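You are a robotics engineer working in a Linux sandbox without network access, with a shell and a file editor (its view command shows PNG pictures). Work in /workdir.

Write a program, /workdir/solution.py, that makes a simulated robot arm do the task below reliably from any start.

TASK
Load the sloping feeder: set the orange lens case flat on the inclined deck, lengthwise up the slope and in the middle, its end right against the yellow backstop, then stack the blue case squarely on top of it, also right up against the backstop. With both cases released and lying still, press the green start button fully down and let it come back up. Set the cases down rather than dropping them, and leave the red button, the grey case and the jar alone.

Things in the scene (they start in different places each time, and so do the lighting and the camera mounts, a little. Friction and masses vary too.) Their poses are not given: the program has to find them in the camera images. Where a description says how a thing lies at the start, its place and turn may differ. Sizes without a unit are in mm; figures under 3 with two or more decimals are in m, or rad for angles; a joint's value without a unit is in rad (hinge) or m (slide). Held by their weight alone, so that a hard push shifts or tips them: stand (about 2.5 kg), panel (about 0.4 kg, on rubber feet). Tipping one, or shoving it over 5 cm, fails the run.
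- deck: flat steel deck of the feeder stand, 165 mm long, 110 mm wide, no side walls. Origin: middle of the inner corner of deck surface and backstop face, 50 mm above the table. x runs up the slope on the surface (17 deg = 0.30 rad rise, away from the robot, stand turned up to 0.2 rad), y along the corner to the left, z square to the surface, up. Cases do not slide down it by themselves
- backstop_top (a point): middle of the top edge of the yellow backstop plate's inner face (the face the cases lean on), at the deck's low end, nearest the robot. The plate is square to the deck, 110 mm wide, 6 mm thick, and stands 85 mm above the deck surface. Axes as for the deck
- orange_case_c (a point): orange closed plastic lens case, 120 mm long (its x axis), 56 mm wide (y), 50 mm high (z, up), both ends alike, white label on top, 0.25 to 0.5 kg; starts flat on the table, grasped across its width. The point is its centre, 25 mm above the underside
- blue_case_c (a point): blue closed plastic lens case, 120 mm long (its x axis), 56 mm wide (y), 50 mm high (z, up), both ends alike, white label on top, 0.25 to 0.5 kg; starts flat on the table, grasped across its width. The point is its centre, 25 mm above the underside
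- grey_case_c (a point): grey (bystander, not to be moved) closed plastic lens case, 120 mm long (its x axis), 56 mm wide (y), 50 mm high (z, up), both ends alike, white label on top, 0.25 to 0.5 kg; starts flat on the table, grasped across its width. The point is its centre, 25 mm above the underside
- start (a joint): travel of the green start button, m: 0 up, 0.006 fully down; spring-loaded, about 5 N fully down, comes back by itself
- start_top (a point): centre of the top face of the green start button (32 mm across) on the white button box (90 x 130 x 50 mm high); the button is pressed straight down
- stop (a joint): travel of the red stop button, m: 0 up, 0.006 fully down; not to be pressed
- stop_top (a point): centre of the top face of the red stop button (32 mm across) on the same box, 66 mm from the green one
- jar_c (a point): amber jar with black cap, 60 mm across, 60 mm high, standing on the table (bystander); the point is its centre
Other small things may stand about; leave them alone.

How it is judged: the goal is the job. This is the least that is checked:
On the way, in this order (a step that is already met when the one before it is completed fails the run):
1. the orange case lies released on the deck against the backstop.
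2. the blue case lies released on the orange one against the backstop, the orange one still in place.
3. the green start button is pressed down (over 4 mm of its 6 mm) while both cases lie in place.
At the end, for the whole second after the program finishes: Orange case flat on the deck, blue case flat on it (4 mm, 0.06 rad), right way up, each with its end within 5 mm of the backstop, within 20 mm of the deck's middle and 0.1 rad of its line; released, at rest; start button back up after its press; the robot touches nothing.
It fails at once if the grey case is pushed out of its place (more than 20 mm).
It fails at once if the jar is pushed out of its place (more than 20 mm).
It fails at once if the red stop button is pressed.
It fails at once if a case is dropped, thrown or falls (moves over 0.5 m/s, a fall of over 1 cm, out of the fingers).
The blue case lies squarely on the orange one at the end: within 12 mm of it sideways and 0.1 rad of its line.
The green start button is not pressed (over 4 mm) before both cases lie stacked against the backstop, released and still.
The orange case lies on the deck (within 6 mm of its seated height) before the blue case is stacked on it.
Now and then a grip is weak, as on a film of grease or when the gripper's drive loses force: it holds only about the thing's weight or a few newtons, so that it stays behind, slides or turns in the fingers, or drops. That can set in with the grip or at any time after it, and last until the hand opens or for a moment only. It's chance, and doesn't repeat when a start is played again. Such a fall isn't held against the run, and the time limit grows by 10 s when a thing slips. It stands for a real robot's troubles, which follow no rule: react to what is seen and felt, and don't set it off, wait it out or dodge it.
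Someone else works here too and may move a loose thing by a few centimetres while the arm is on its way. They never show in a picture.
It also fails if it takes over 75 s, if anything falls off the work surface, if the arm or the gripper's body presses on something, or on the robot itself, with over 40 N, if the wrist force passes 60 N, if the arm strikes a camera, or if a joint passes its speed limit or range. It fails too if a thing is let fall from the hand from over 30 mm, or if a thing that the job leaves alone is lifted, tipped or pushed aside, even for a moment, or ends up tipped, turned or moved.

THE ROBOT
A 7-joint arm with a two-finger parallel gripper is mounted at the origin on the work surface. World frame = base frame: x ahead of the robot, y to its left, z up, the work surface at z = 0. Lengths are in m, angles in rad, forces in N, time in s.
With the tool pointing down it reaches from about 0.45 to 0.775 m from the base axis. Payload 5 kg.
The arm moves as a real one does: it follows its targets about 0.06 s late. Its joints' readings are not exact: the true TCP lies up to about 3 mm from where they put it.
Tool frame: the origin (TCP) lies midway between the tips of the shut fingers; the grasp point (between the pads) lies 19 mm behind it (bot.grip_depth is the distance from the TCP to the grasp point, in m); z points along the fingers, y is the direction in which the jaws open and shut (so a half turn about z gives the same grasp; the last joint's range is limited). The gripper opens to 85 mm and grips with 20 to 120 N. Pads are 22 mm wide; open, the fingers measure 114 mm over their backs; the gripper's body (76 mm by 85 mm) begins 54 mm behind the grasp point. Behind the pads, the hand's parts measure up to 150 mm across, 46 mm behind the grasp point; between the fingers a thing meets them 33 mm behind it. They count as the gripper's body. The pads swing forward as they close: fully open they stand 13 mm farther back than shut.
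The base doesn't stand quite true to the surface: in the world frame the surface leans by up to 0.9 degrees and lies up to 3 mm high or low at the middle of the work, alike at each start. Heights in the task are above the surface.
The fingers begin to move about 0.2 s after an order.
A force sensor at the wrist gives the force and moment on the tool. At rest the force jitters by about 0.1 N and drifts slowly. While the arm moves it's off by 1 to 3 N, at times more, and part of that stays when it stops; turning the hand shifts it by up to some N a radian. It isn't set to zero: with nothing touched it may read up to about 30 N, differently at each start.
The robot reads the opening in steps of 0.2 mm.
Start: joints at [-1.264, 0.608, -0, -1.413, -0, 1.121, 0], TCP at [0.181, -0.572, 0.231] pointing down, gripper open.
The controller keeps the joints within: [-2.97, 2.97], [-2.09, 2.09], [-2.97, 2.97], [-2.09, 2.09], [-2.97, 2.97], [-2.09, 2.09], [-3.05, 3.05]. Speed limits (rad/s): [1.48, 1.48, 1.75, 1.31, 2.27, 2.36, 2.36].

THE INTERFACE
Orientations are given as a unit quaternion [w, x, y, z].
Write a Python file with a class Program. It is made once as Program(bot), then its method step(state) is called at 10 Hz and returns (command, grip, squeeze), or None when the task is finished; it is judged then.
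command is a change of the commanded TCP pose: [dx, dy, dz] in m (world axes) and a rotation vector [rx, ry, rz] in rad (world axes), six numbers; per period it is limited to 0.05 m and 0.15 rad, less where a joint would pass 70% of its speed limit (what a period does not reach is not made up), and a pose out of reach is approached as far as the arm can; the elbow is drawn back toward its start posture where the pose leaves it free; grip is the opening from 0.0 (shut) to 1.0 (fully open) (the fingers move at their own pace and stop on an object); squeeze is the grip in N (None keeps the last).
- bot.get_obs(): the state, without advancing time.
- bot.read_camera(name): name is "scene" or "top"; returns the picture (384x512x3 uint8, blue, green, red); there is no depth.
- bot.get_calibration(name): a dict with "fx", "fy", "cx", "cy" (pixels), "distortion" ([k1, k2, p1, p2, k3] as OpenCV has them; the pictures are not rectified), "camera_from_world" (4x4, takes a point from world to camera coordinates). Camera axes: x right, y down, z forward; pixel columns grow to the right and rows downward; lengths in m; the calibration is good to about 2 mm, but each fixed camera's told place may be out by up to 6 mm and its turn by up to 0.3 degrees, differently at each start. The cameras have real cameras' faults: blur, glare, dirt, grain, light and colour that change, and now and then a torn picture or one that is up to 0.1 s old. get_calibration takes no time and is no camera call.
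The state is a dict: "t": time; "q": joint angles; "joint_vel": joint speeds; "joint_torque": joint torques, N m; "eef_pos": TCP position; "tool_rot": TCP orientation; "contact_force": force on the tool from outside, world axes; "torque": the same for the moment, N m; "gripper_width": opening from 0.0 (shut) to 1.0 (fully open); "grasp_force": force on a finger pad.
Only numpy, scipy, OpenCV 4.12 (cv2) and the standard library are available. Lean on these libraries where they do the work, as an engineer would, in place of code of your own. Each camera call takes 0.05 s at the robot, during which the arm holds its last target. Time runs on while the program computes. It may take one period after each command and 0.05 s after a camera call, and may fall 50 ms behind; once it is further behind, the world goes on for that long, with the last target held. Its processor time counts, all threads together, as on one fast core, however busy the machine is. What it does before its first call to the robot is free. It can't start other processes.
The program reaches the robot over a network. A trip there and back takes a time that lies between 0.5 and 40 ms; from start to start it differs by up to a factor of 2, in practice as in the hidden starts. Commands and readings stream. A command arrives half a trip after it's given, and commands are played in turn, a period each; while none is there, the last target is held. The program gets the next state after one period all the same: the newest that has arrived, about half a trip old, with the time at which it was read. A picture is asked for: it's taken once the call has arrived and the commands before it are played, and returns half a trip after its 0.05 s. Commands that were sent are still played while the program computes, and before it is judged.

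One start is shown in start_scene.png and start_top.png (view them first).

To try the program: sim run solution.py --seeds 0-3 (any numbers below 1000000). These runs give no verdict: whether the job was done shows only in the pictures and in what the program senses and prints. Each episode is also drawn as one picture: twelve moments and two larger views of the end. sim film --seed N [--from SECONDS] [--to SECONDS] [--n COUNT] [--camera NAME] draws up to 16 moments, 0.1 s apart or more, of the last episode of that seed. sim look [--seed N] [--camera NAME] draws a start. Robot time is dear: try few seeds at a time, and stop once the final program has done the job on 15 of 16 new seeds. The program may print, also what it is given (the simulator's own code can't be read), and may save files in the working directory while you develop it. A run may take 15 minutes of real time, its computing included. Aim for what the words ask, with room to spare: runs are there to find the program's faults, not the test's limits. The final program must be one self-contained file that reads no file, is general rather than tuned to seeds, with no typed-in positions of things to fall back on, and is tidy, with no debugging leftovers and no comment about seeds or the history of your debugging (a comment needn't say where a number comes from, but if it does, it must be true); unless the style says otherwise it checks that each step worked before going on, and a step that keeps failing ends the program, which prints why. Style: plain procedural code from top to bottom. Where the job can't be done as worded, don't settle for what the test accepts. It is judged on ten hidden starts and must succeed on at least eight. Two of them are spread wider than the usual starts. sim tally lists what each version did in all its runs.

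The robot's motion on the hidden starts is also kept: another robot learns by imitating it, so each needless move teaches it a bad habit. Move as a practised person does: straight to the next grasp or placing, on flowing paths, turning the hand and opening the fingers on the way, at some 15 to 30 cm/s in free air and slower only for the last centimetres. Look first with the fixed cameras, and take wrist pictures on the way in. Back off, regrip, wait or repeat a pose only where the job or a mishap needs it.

View /workdir/start_scene.png

View /workdir/start_top.png

```bash
cd /workdir; ls -la; sim --help; sim run --help; sim look --help; sim film --help; python3 -V; nproc
```

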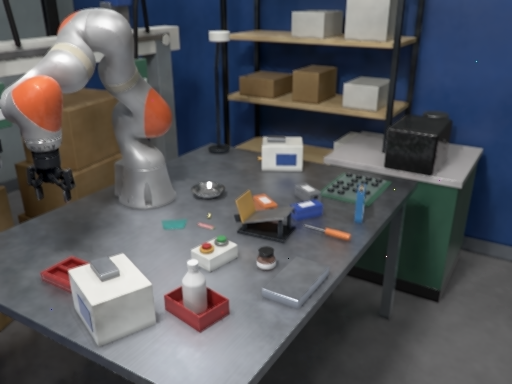

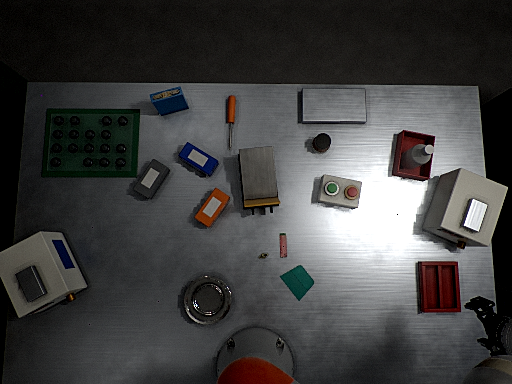

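```text
total 500
drwxr-xr-x  3 agent agent   4096 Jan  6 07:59 .
drwxr-xr-x 23 root  root    4096 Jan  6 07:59 ..
drwxr-xr-x  2 agent agent   4096 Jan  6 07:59 pics
-rw-r--r--  1 agent agent 200036 Jan  1  1970 start_scene.png
-rw-r--r--  1 agent agent 298749 Jan  1  1970 start_top.png
usage: sim [-h] {run,look,film,tally} ...

positional arguments:
  {run,look,film,tally}

options:
  -h, --help            show this help message and exit
usage: sim run [-h] [--seeds SEEDS] [--film] program

positional arguments:
  program

options:
  -h, --help     show this help message and exit
  --seeds SEEDS
  --film
usage: sim look [-h] [--seed SEED] [--camera CAMERA]

options:
  -h, --help       show this help message and exit
  --seed SEED
  --camera CAMERA
usage: sim film [-h] [--seed SEED] [--from START] [--to STOP] [--n N]
                [--camera CAMERA]

options:
  -h, --help       show this help message and exit
  --seed SEED
  --from START
  --to STOP
  --n N
  --camera CAMERA
Python 3.13.15
4
```

```bash
cd /workdir; mkdir -p data; cat > cap.py <<'E'
import numpy as np, cv2, pickle, time, os
class Program:
    def __init__(s,bot):
        s.bot=bot
    def step(s,st):
        b=s.bot
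        d={'st':st,'gd':b.grip_depth}
        for c in('top','scene'):
            d[c]=[b.read_camera(c) for _ in range(4)]
            d['cal_'+c]=b.get_calibration(c)
        n=len(os.listdir('/workdir/data'))
        pickle.dump(d,open('/workdir/data/cap%02d.pkl'%n,'wb'))
        print(n,st,d['cal_top'],d['cal_scene'],b.grip_depth,[x for x in dir(b) if x[0]!='_'])
        return None
E
sim run cap.py --seeds 0-1; ls -la data pics; sim look --seed 2; sim look --seed 2 --camera top
```

```text
seed 0: ran (1.82 s)
  peaks (forces smoothed over 0.04 s; joint_speed as a share of its limit): {'wrist_N': 0.03, 'joint_speed': 0.0}
  printed:
    0 {'t': 0.0, 'q': array([-1.26400914e+00,  6.07795020e-01,  1.74663133e-05, -1.41319611e+00,
           -1.27687015e-07,  1.12057612e+00,  1.73317793e-05]), 'joint_vel': array([-1.35656313e-03, -3.53410985e-04, -1.14595765e-03, -8.29956346e-05,
            8.23792522e-04,  1.54578495e-03,  1.62985566e-04]), 'joint_torque': array([-2.73263409e-01, -5.83383685e+01, -5.98502488e-01,  2.38596636e+01,
           -6.61159410e-01,  2.35794433e-02,  5.66799730e-02]), 'eef_pos': array([ 0.18120699, -0.57197963,  0.23132548]), 'tool_rot': array([ 3.52587690e-06,  8.06844036e-01, -5.90764505e-01,  1.31604322e-05]), 'contact_force': array([  4.71735047,   8.85653074, -14.8212786 ]), 'torque': array([ 0.29601837, -0.02088117,  0.07920019]), 'grasp_force': 0.0, 'gripper_width': 1.0000585480093676} {'fx': 369.616, 'fy': 369.728, 'cx': 258.42266666666666, 'cy': 193.20133333333334, 'distortion': array([ 5.900e-03, -4.444e-02, -1.500e-04, -7.000e-05,  3.001e-02]), 'camera_from_world': array([[-0.00734675, -0.99994959,  0.00684382, -0.00703151],
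           [-0.98905311,  0.00625768, -0.14742723,  0.55741003],
           [ 0.14737697, -0.00785201, -0.98904923,  1.17568593],
           [ 0.        ,  0.        ,  0.        ,  1.        ]])} {'fx': 487.44, 'fy': 487.44, 'cx': 253.5, 'cy': 199.82, 'distortion': array([0.0073, 0.    , 0.    , 0.    , 0.    ]), 'camera_from_world': array([[ 0.84695309,  0.53165679,  0.00339316, -0.45748441],
           [ 0.22485107, -0.35239997, -0.90843616, -0.01378071],
           [-0.48178051,  0.77016577, -0.41800984,  2.12383591],
           [ 0.        ,  0.        ,  0.        ,  1.        ]])} 0.0187 ['PlanningError', 'get_calibration', 'get_obs', 'grip_depth', 'read_camera']
seed 1: ran (1.82 s)
  peaks (forces smoothed over 0.04 s; joint_speed as a share of its limit): {'wrist_N': 0.03, 'joint_speed': 0.0}
  printed:
    1 {'t': 0.0, 'q': array([-1.26399806e+00,  6.07805176e-01,  2.01188839e-06, -1.41320714e+00,
            3.00275899e-06,  1.12060543e+00, -4.57202357e-06]), 'joint_vel': array([-0.0011667 ,  0.00012876,  0.00133112,  0.0010402 ,  0.00098677,
            0.00056027,  0.00053495]), 'joint_torque': array([-2.64981503e-01, -5.82767433e+01, -5.68876987e-01,  2.39330215e+01,
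           -6.06264425e-01,  4.72478542e-02,  5.57150874e-02]), 'eef_pos': array([ 0.18120118, -0.57196542,  0.23131542]), 'tool_rot': array([-8.96684840e-06,  8.06849630e-01, -5.90756866e-01, -8.98611238e-06]), 'contact_force': array([ 1.26080642, -8.59307095, -3.82591108]), 'torque': array([ 0.02452438, -0.01657008,  0.02270371]), 'grasp_force': 0.0, 'gripper_width': 1.0000585480093676} {'fx': 369.616, 'fy': 369.728, 'cx': 258.42266666666666, 'cy': 193.20133333333334, 'distortion': array([ 5.900e-03, -4.444e-02, -1.500e-04, -7.000e-05,  3.001e-02]), 'camera_from_world': array([[-1.99608502e-02, -9.99800138e-01,  1.11756044e-03,
             1.51667439e-02],
           [-9.87524038e-01,  1.95411048e-02, -1.56251145e-01,
             5.53492918e-01],
           [ 1.56198078e-01, -4.22252351e-03, -9.87716726e-01,
             1.19414793e+00],
           [ 0.00000000e+00,  0.00000000e+00,  0.00000000e+00,
             1.00000000e+00]])} {'fx': 487.44, 'fy': 487.44, 'cx': 253.5, 'cy': 199.82, 'distortion': array([0.0073, 0.    , 0.    , 0.    , 0.    ]), 'camera_from_world': array([[ 0.84866407,  0.52882917,  0.01044072, -0.46075702],
           [ 0.21904317, -0.33341605, -0.91698082, -0.01448729],
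           [-0.4814451 ,  0.78049564, -0.39879464,  2.12400284],
           [ 0.        ,  0.        ,  0.        ,  1.        ]])} 0.0187 ['PlanningError', 'get_calibration', 'get_obs', 'grip_depth', 'read_camera']
2 run
data:
total 9232
drwxr-xr-x 2 agent agent    4096 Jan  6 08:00 .
drwxr-xr-x 4 agent agent    4096 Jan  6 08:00 ..
-rw-r--r-- 1 agent agent 4720426 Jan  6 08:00 cap00.pkl
-rw-r--r-- 1 agent agent 4720426 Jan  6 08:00 cap01.pkl

pics:
total 8
drwxr-xr-x 2 agent agent 4096 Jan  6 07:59 .
drwxr-xr-x 4 agent agent 4096 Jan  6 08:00 ..
picture: /workdir/pics/look_1.png
picture: /workdir/pics/look_2.png
```

```bash
cd /workdir; python3 -c "
import cv2,pickle,numpy as np
print(cv2.imread('pics/look_1.png').shape,cv2.imread('pics/look_2.png').shape)
for i in (0,1):
    d=pickle.load(open('data/cap%02d.pkl'%i,'rb'))
    t=np.median(d['top'],0).astype('u1'); s=np.median(d['scene'],0).astype('u1')
    a=cv2.resize(t[90:270,100:420],None,fx=4,fy=4,interpolation=cv2.INTER_CUBIC)
    b=cv2.resize(s[160:300,150:390],None,fx=16/3,fy=16/3,interpolation=cv2.INTER_CUBIC)
    cv2.imwrite('v%d.png'%i,np.vstack([a,b]))
"
```

View /workdir/v0.png

View /workdir/v1.png

```text
(384, 512, 3) (384, 512, 3)
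```

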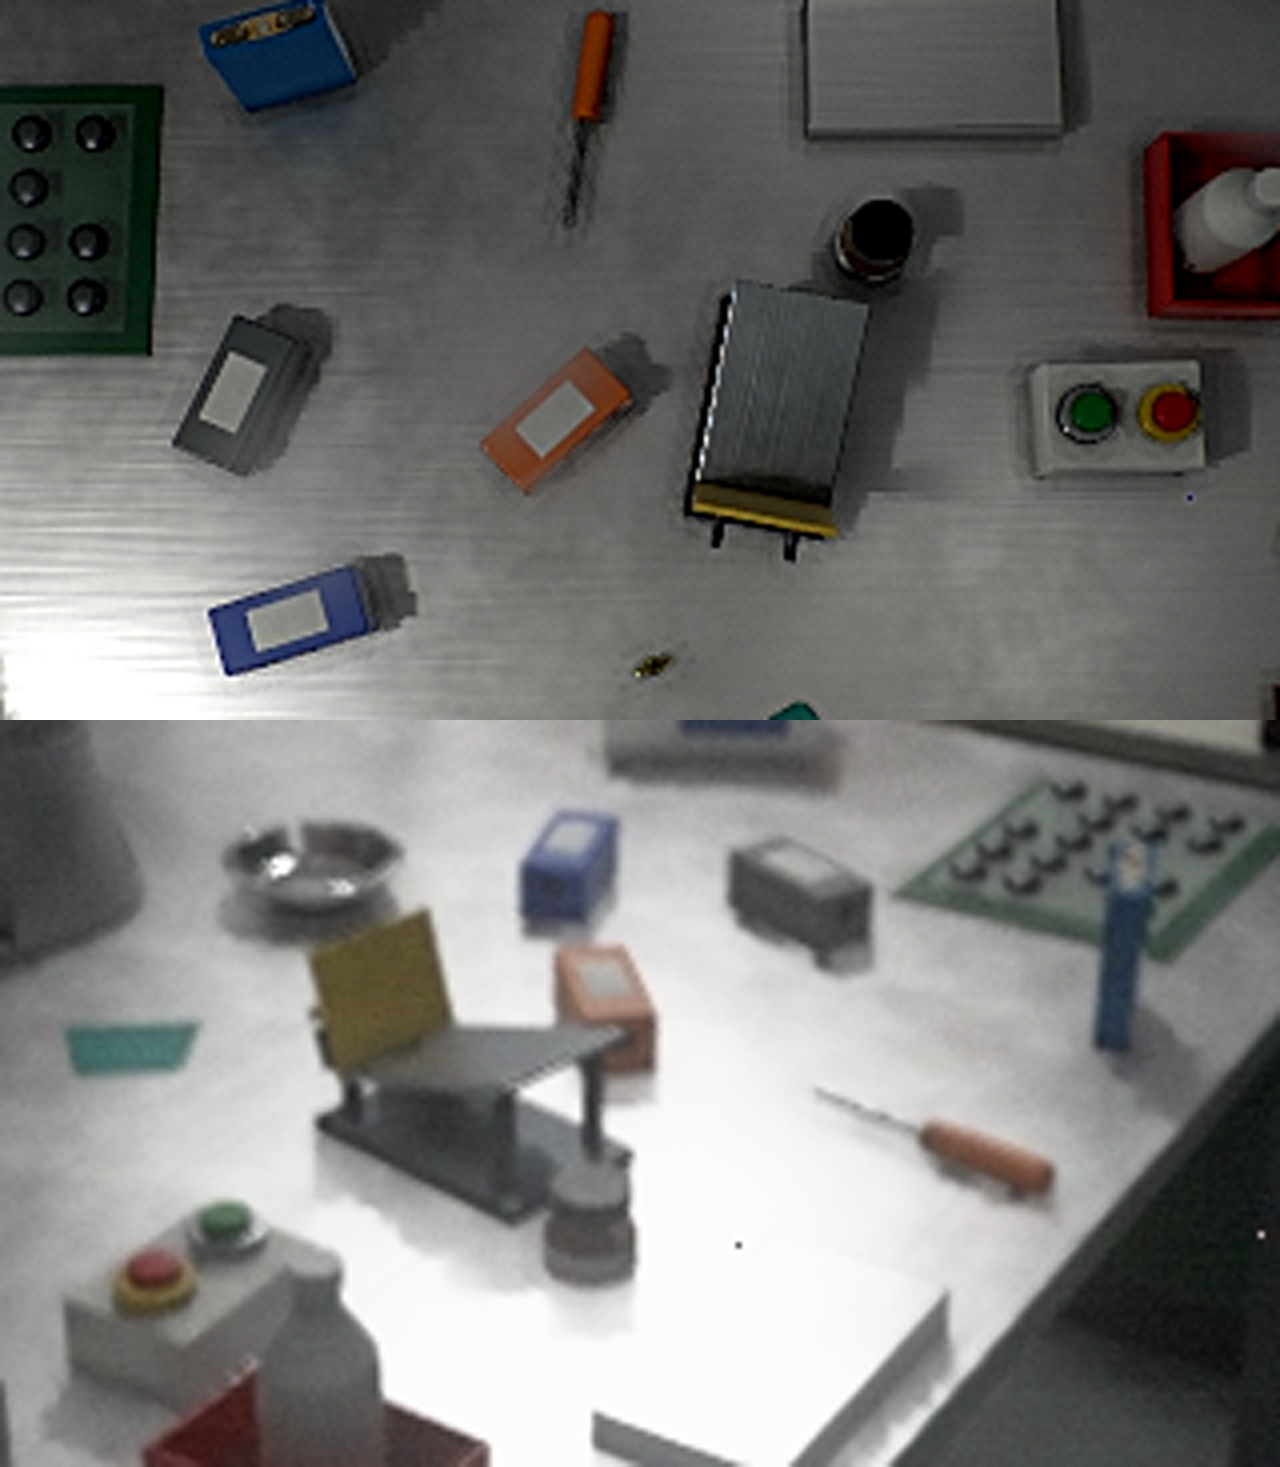

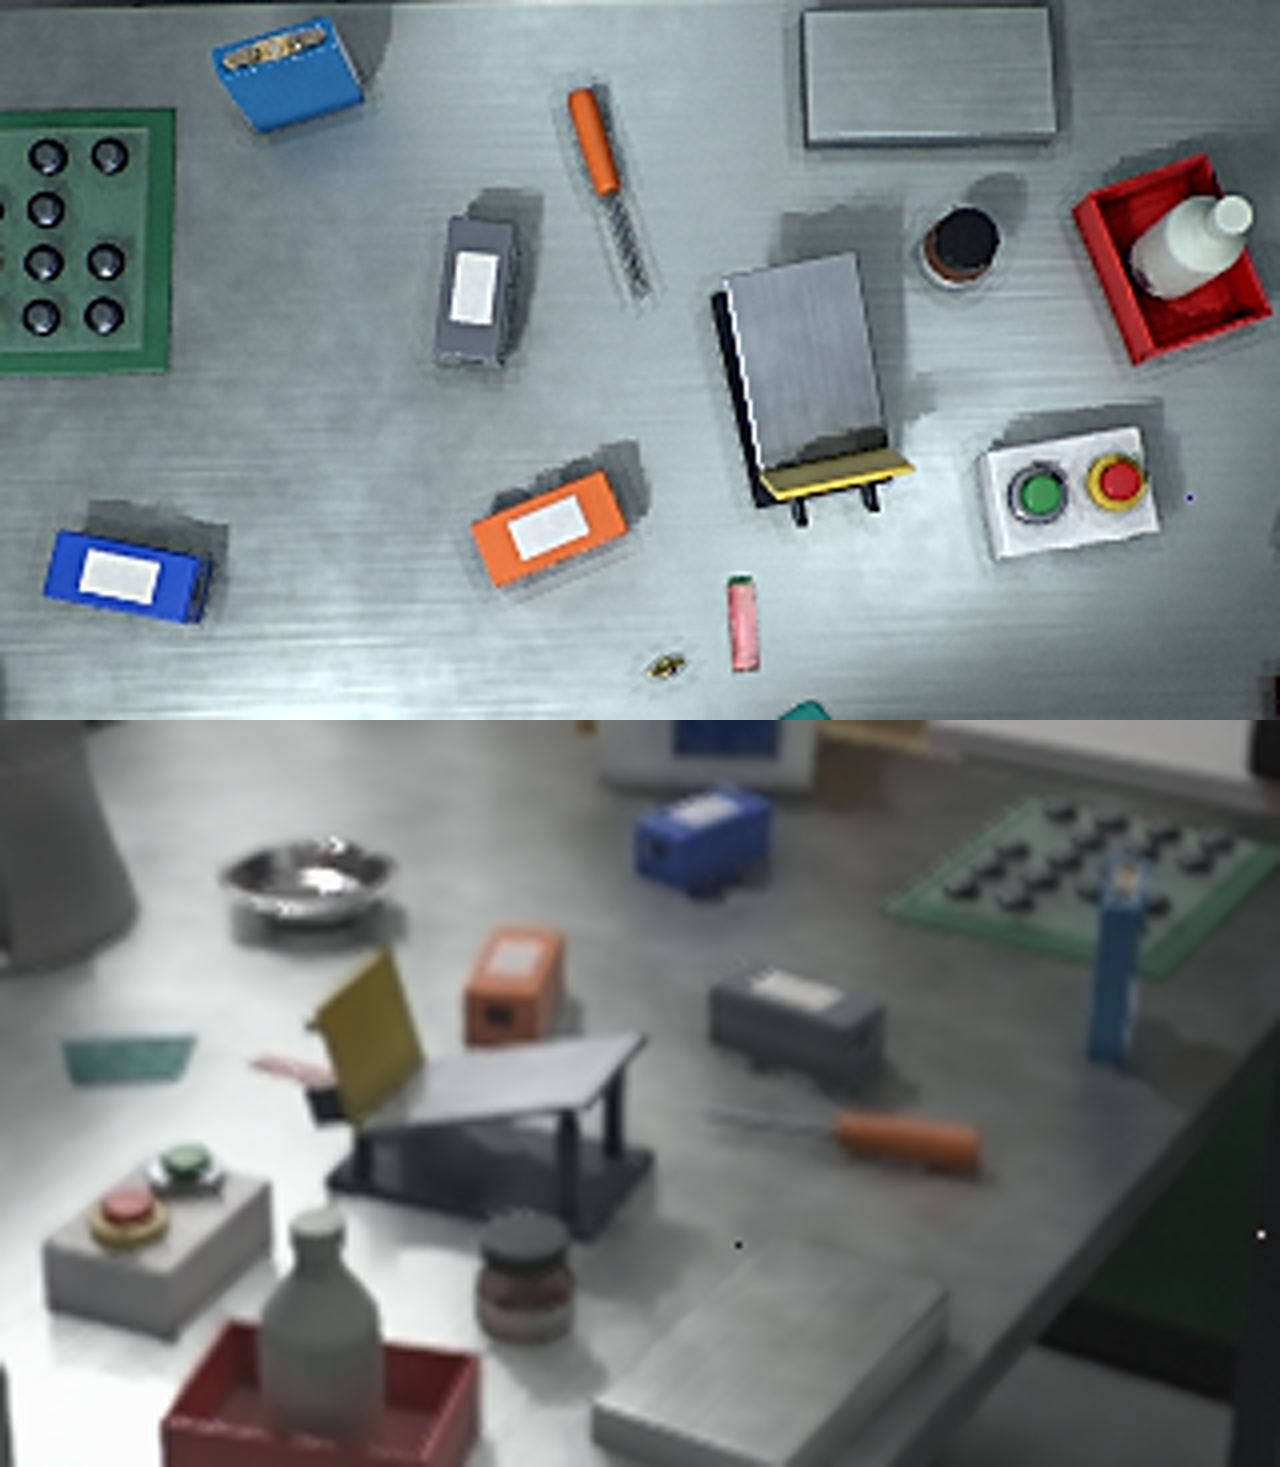

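```bash
cd /workdir; mkdir -p looks; time (for s in $(seq 0 39); do for c in top scene; do p=$(sim look --seed $s --camera $c | sed 's/picture: //'); mv $p looks/${c}_$s.png; done; done); python3 -c "
import cv2,numpy as np
for k in range(2):
    im=[cv2.resize(cv2.imread('looks/top_%d.png'%i)[85:285,90:410],None,fx=1.5,fy=1.5,interpolation=cv2.INTER_CUBIC) for i in range(20*k,20*k+20)]
    cv2.imwrite('v%d.png'%k,np.vstack([np.hstack(im[i*4:i*4+4]) for i in range(5)]))
"; sim tally
```

View /workdir/v0.png

View /workdir/v1.png

```text
version 1, cap.py: 2 runs, on seeds 0-1; peak wrist force 0 N, highest fall 0 mm, largest shift of a thing to be left alone 0 mm
The program as it stands hasn't run.

real	1m40.770s
user	0m2.365s
sys	0m0.709s
```

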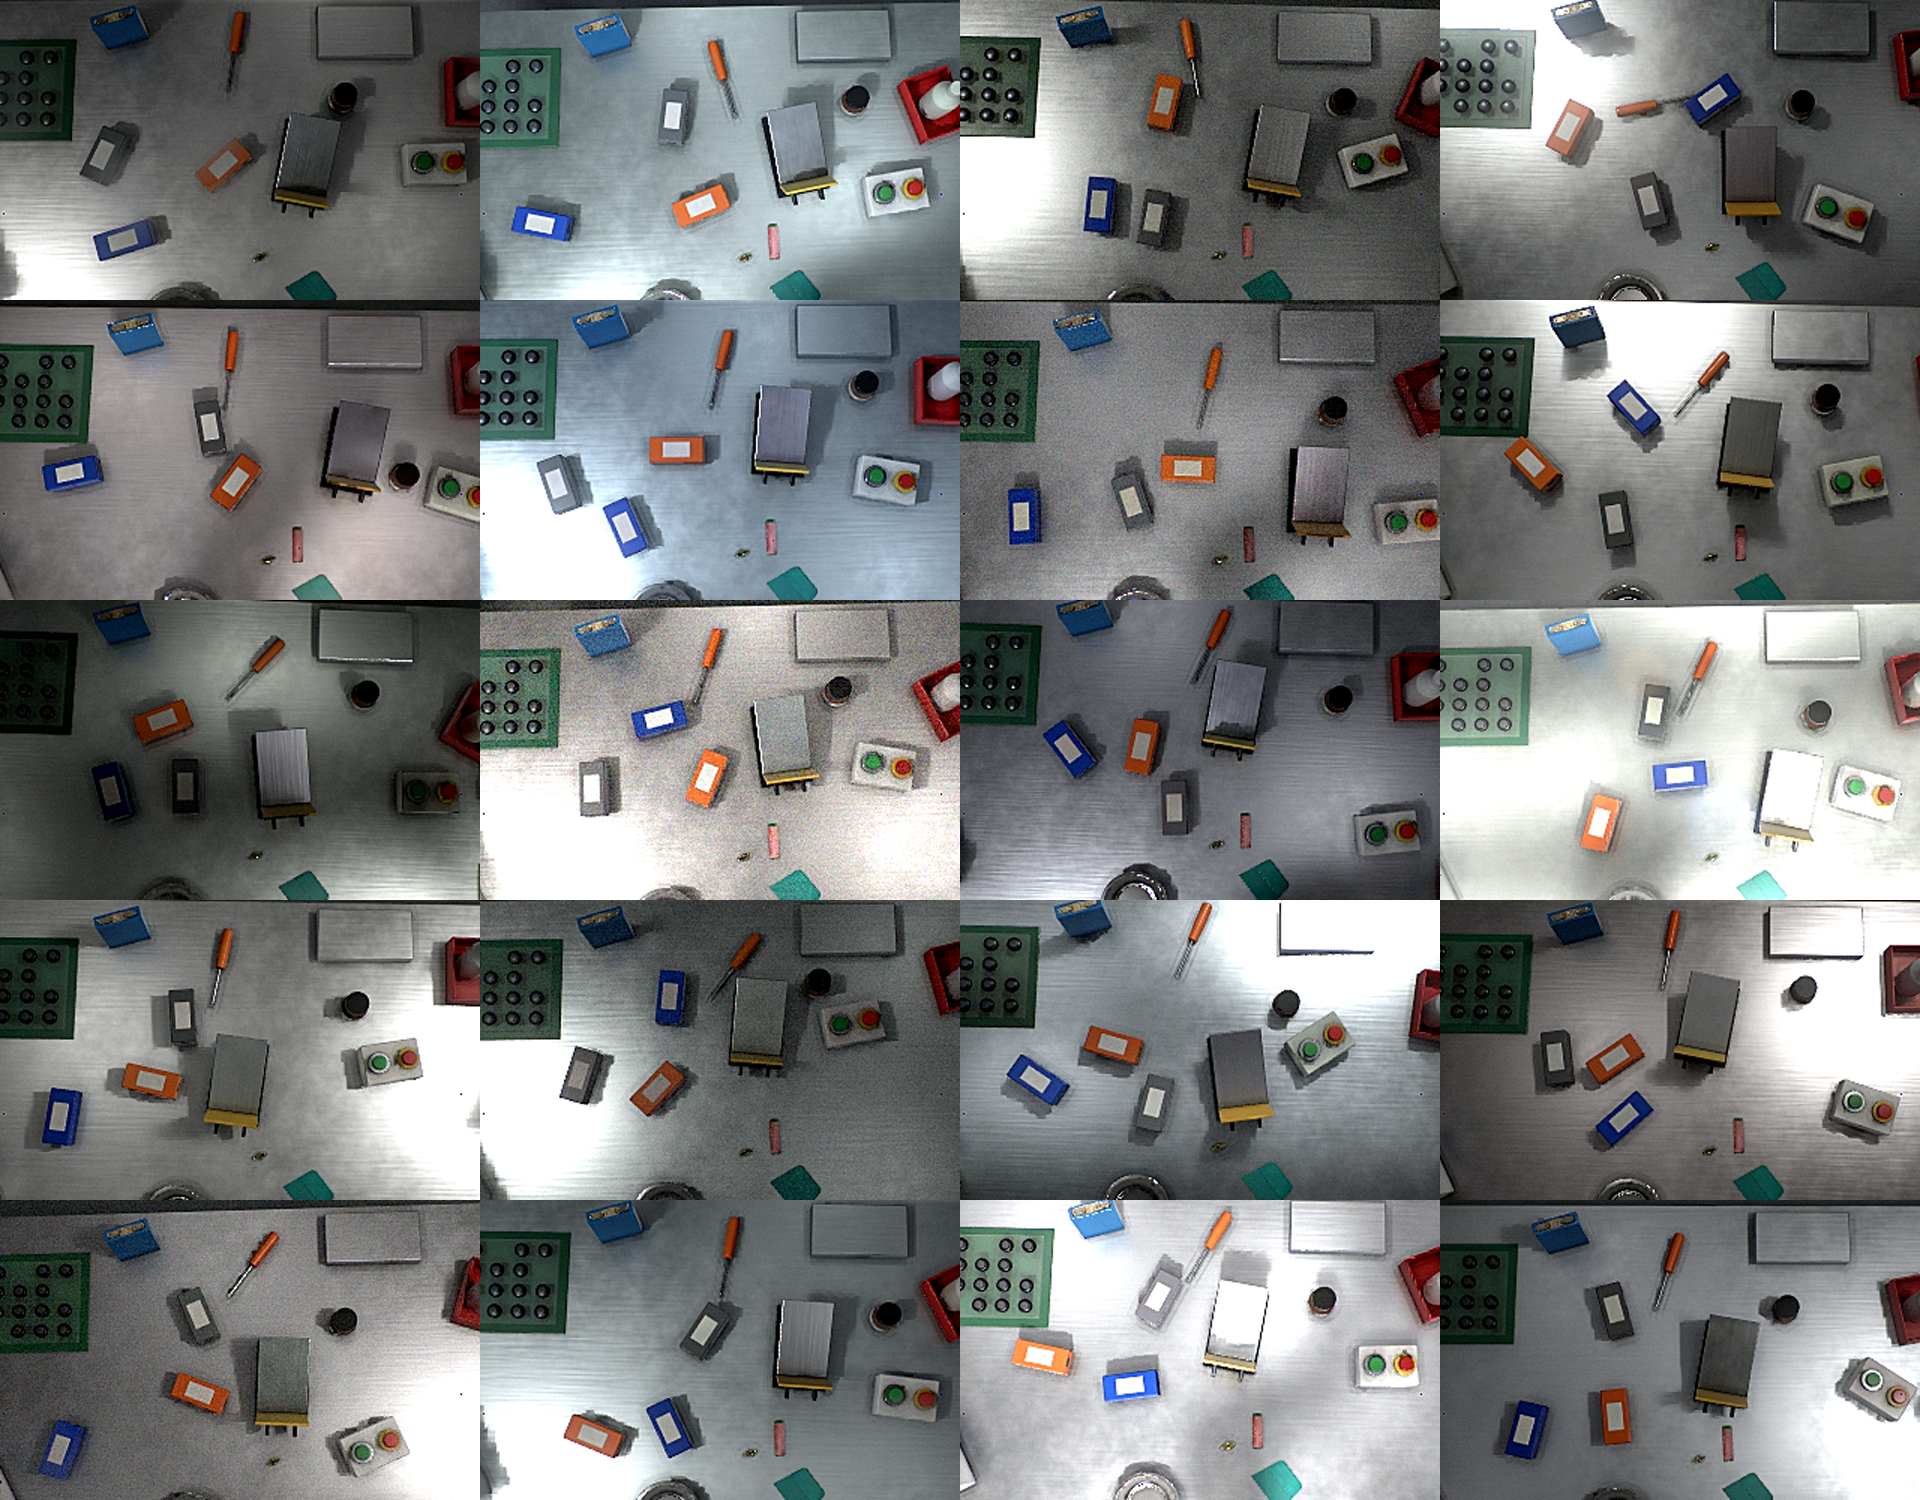

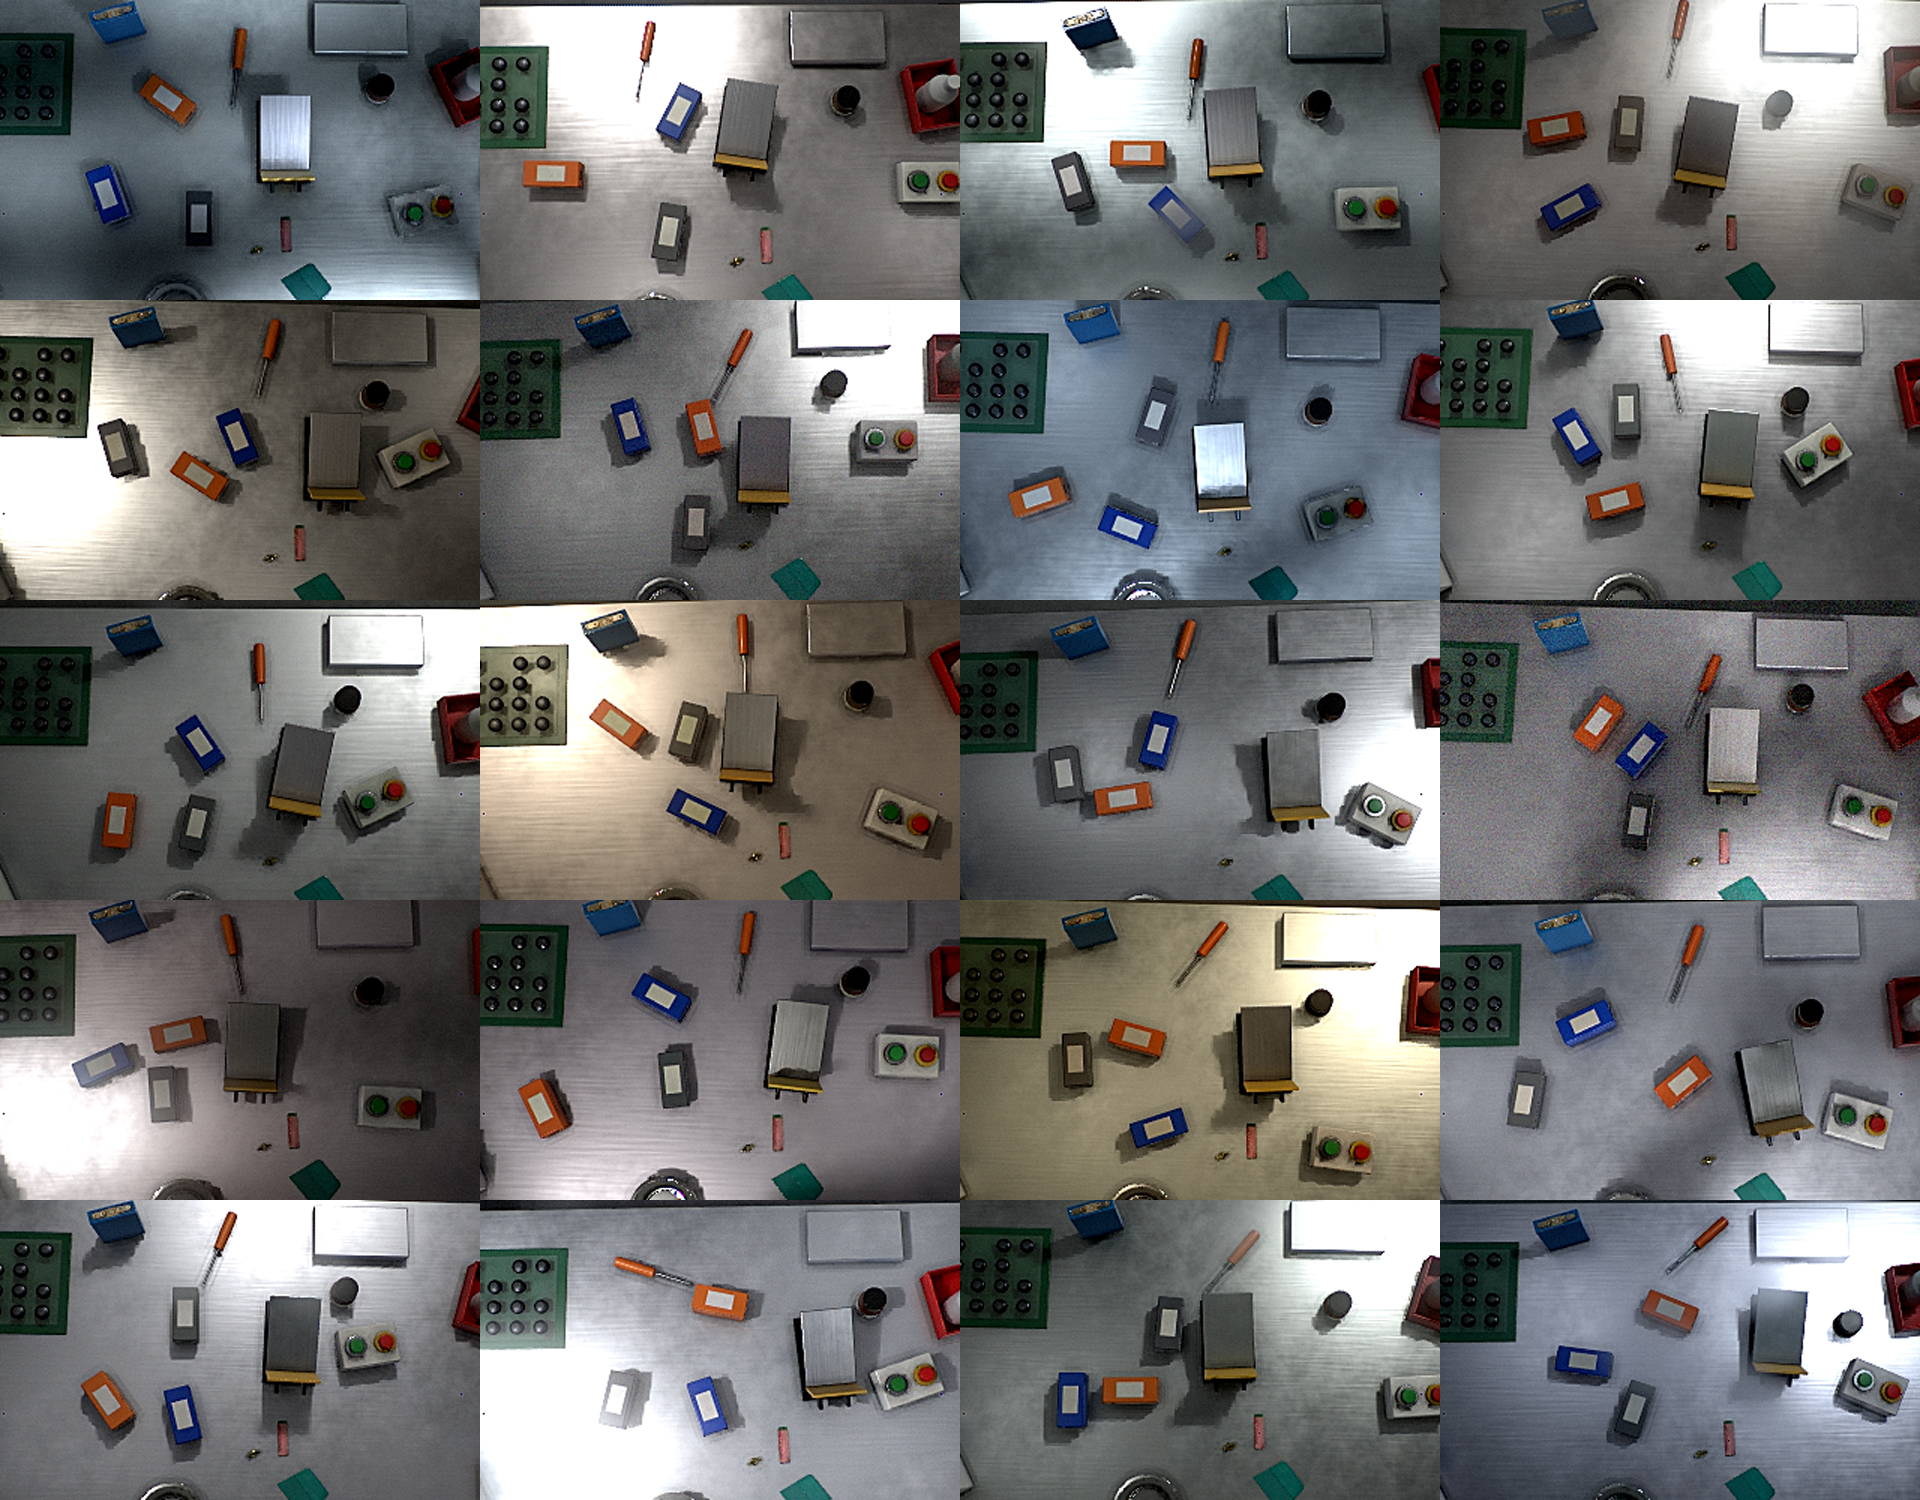

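```bash
cd /workdir; (for s in $(seq 40 99); do for c in top scene; do p=$(sim look --seed $s --camera $c | sed 's/picture: //'); mv $p looks/${c}_$s.png; done; done) ; python3 -c "
import cv2,numpy as np
rows=[]
for i in (3,8,11,19,23,32,34,9):
    im=cv2.imread('looks/top_%d.png'%i).astype('f4')
    m=im[100:300,100:420].reshape(-1,3); m=m[(m.max(1)<240)&(m.min(1)>25)]
    w=np.median(m/m.mean(1,keepdims=True),0)
    im=im/w
    hsv=cv2.cvtColor(im/255,cv2.COLOR_BGR2HSV)
    sat=(im.max(2)-im.min(2))/(im.max(2)+20)
    v=cv2.cvtColor(np.dstack([hsv[...,0],np.ones_like(sat),np.clip(sat*2,0,1)]),cv2.COLOR_HSV2BGR)*255
    rows.append(cv2.resize(np.hstack([im[110:260,110:430],v[110:260,110:430]]).clip(0,255).astype('u1'),None,fx=1.5,fy=1.5))
    k=sat[110:260,110:430]>.25
    print(i,w.round(2),np.histogram(hsv[110:260,110:430,0][k],np.arange(0,250,5))[0])
cv2.imwrite('v0.png',np.vstack([np.hstack(rows[i:i+2]) for i in range(0,8,2)]))
im=[cv2.resize(cv2.imread('looks/scene_%d.png'%i)[165:285,170:350],None,fx=2.6,fy=2.6,interpolation=cv2.INTER_CUBIC) for i in range(20)]
cv2.imwrite('v1.png',np.vstack([np.hstack(im[i*4:i*4+4]) for i in range(5)]))
"
```

View /workdir/v0.png

View /workdir/v1.png

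```text
3 [0.99 1.01 0.99] [777  78 240 364  39  28  50 365  16   2   3   2   0   0   0   0   0   0
   0   0   0   0   0   3   5  55  19   1   0   1   0   0   0   0   0   0
   0   0   0   1   1   0   3   5  73 278  50  14  21]
8 [0.97 1.03 0.99] [968 118 157 495 260  38  46 176  95  11  13   9   0   1   0   1   2   1
   2   6   7  27  20   1 283  52  62  67  29  13   4   1   1   1   0   0
   0   0   0   0   2  20  42  10  29  40  28  10 327]
11 [0.98 1.02 1.  ] [534  48 137 463 107  20  27  64  17   7   1   1   0   0   0   0   0   0
   0   0   0   0   0   0   0  10  50   7  11 150 179  24   0   0   0   0
   0   1   0   0   0  47 248   9  25 367  30   2   0]
19 [1.02 1.   0.98] [999 105 135 543  25  24  34 195 135  12   5   0   0   0   0   0   0   0
   0   0   0   3   0   2  23  30  53 165 246 403 112   3   2   1   2   1
   0   0   0   1   0 140  88   9  68 271 118  60  86]
23 [0.97 1.   1.03] [314 304 264 397  77  43  46  62 277   0   2   0   1   0   2   2   0   1
   1   2   7  10  33  38 108 142 324 482 238  61  17   0   1   1   2   0
   0   0   0   0   0   0   0   0   0  93 270  45  45]
32 [0.97 0.98 1.06] [754 134  81 213 353  40  42 155 146  25   1   0   0   3   3   3   3   5
   3   3   2   2   5  14  74  52  10   0   0   0   1   1   0   4   2   0
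   0   0   0   0   0   0   0  10  17  16   3   2   0]
34 [0.83 1.04 1.12] [834 351 215 218 500  97 111 273 413  70  51  34  40  70  94 152 211 217
 158  46  63 190 140 104 128   1   0   0   0   0   0   0   0   0   1   0
   0   0   1   1  11 100  20   2   0 289 102  38  21]
9 [0.97 1.   1.02] [621 182 120 245 316  83  62  80 108  63  17  17   8   8   3   1   4   2
   5   6   5   5   6   4  17  33  53  73 118 122 153 136  80  67  35  10
   9   6   7   9  42  84 141 106 176 180  82  23  28]
```

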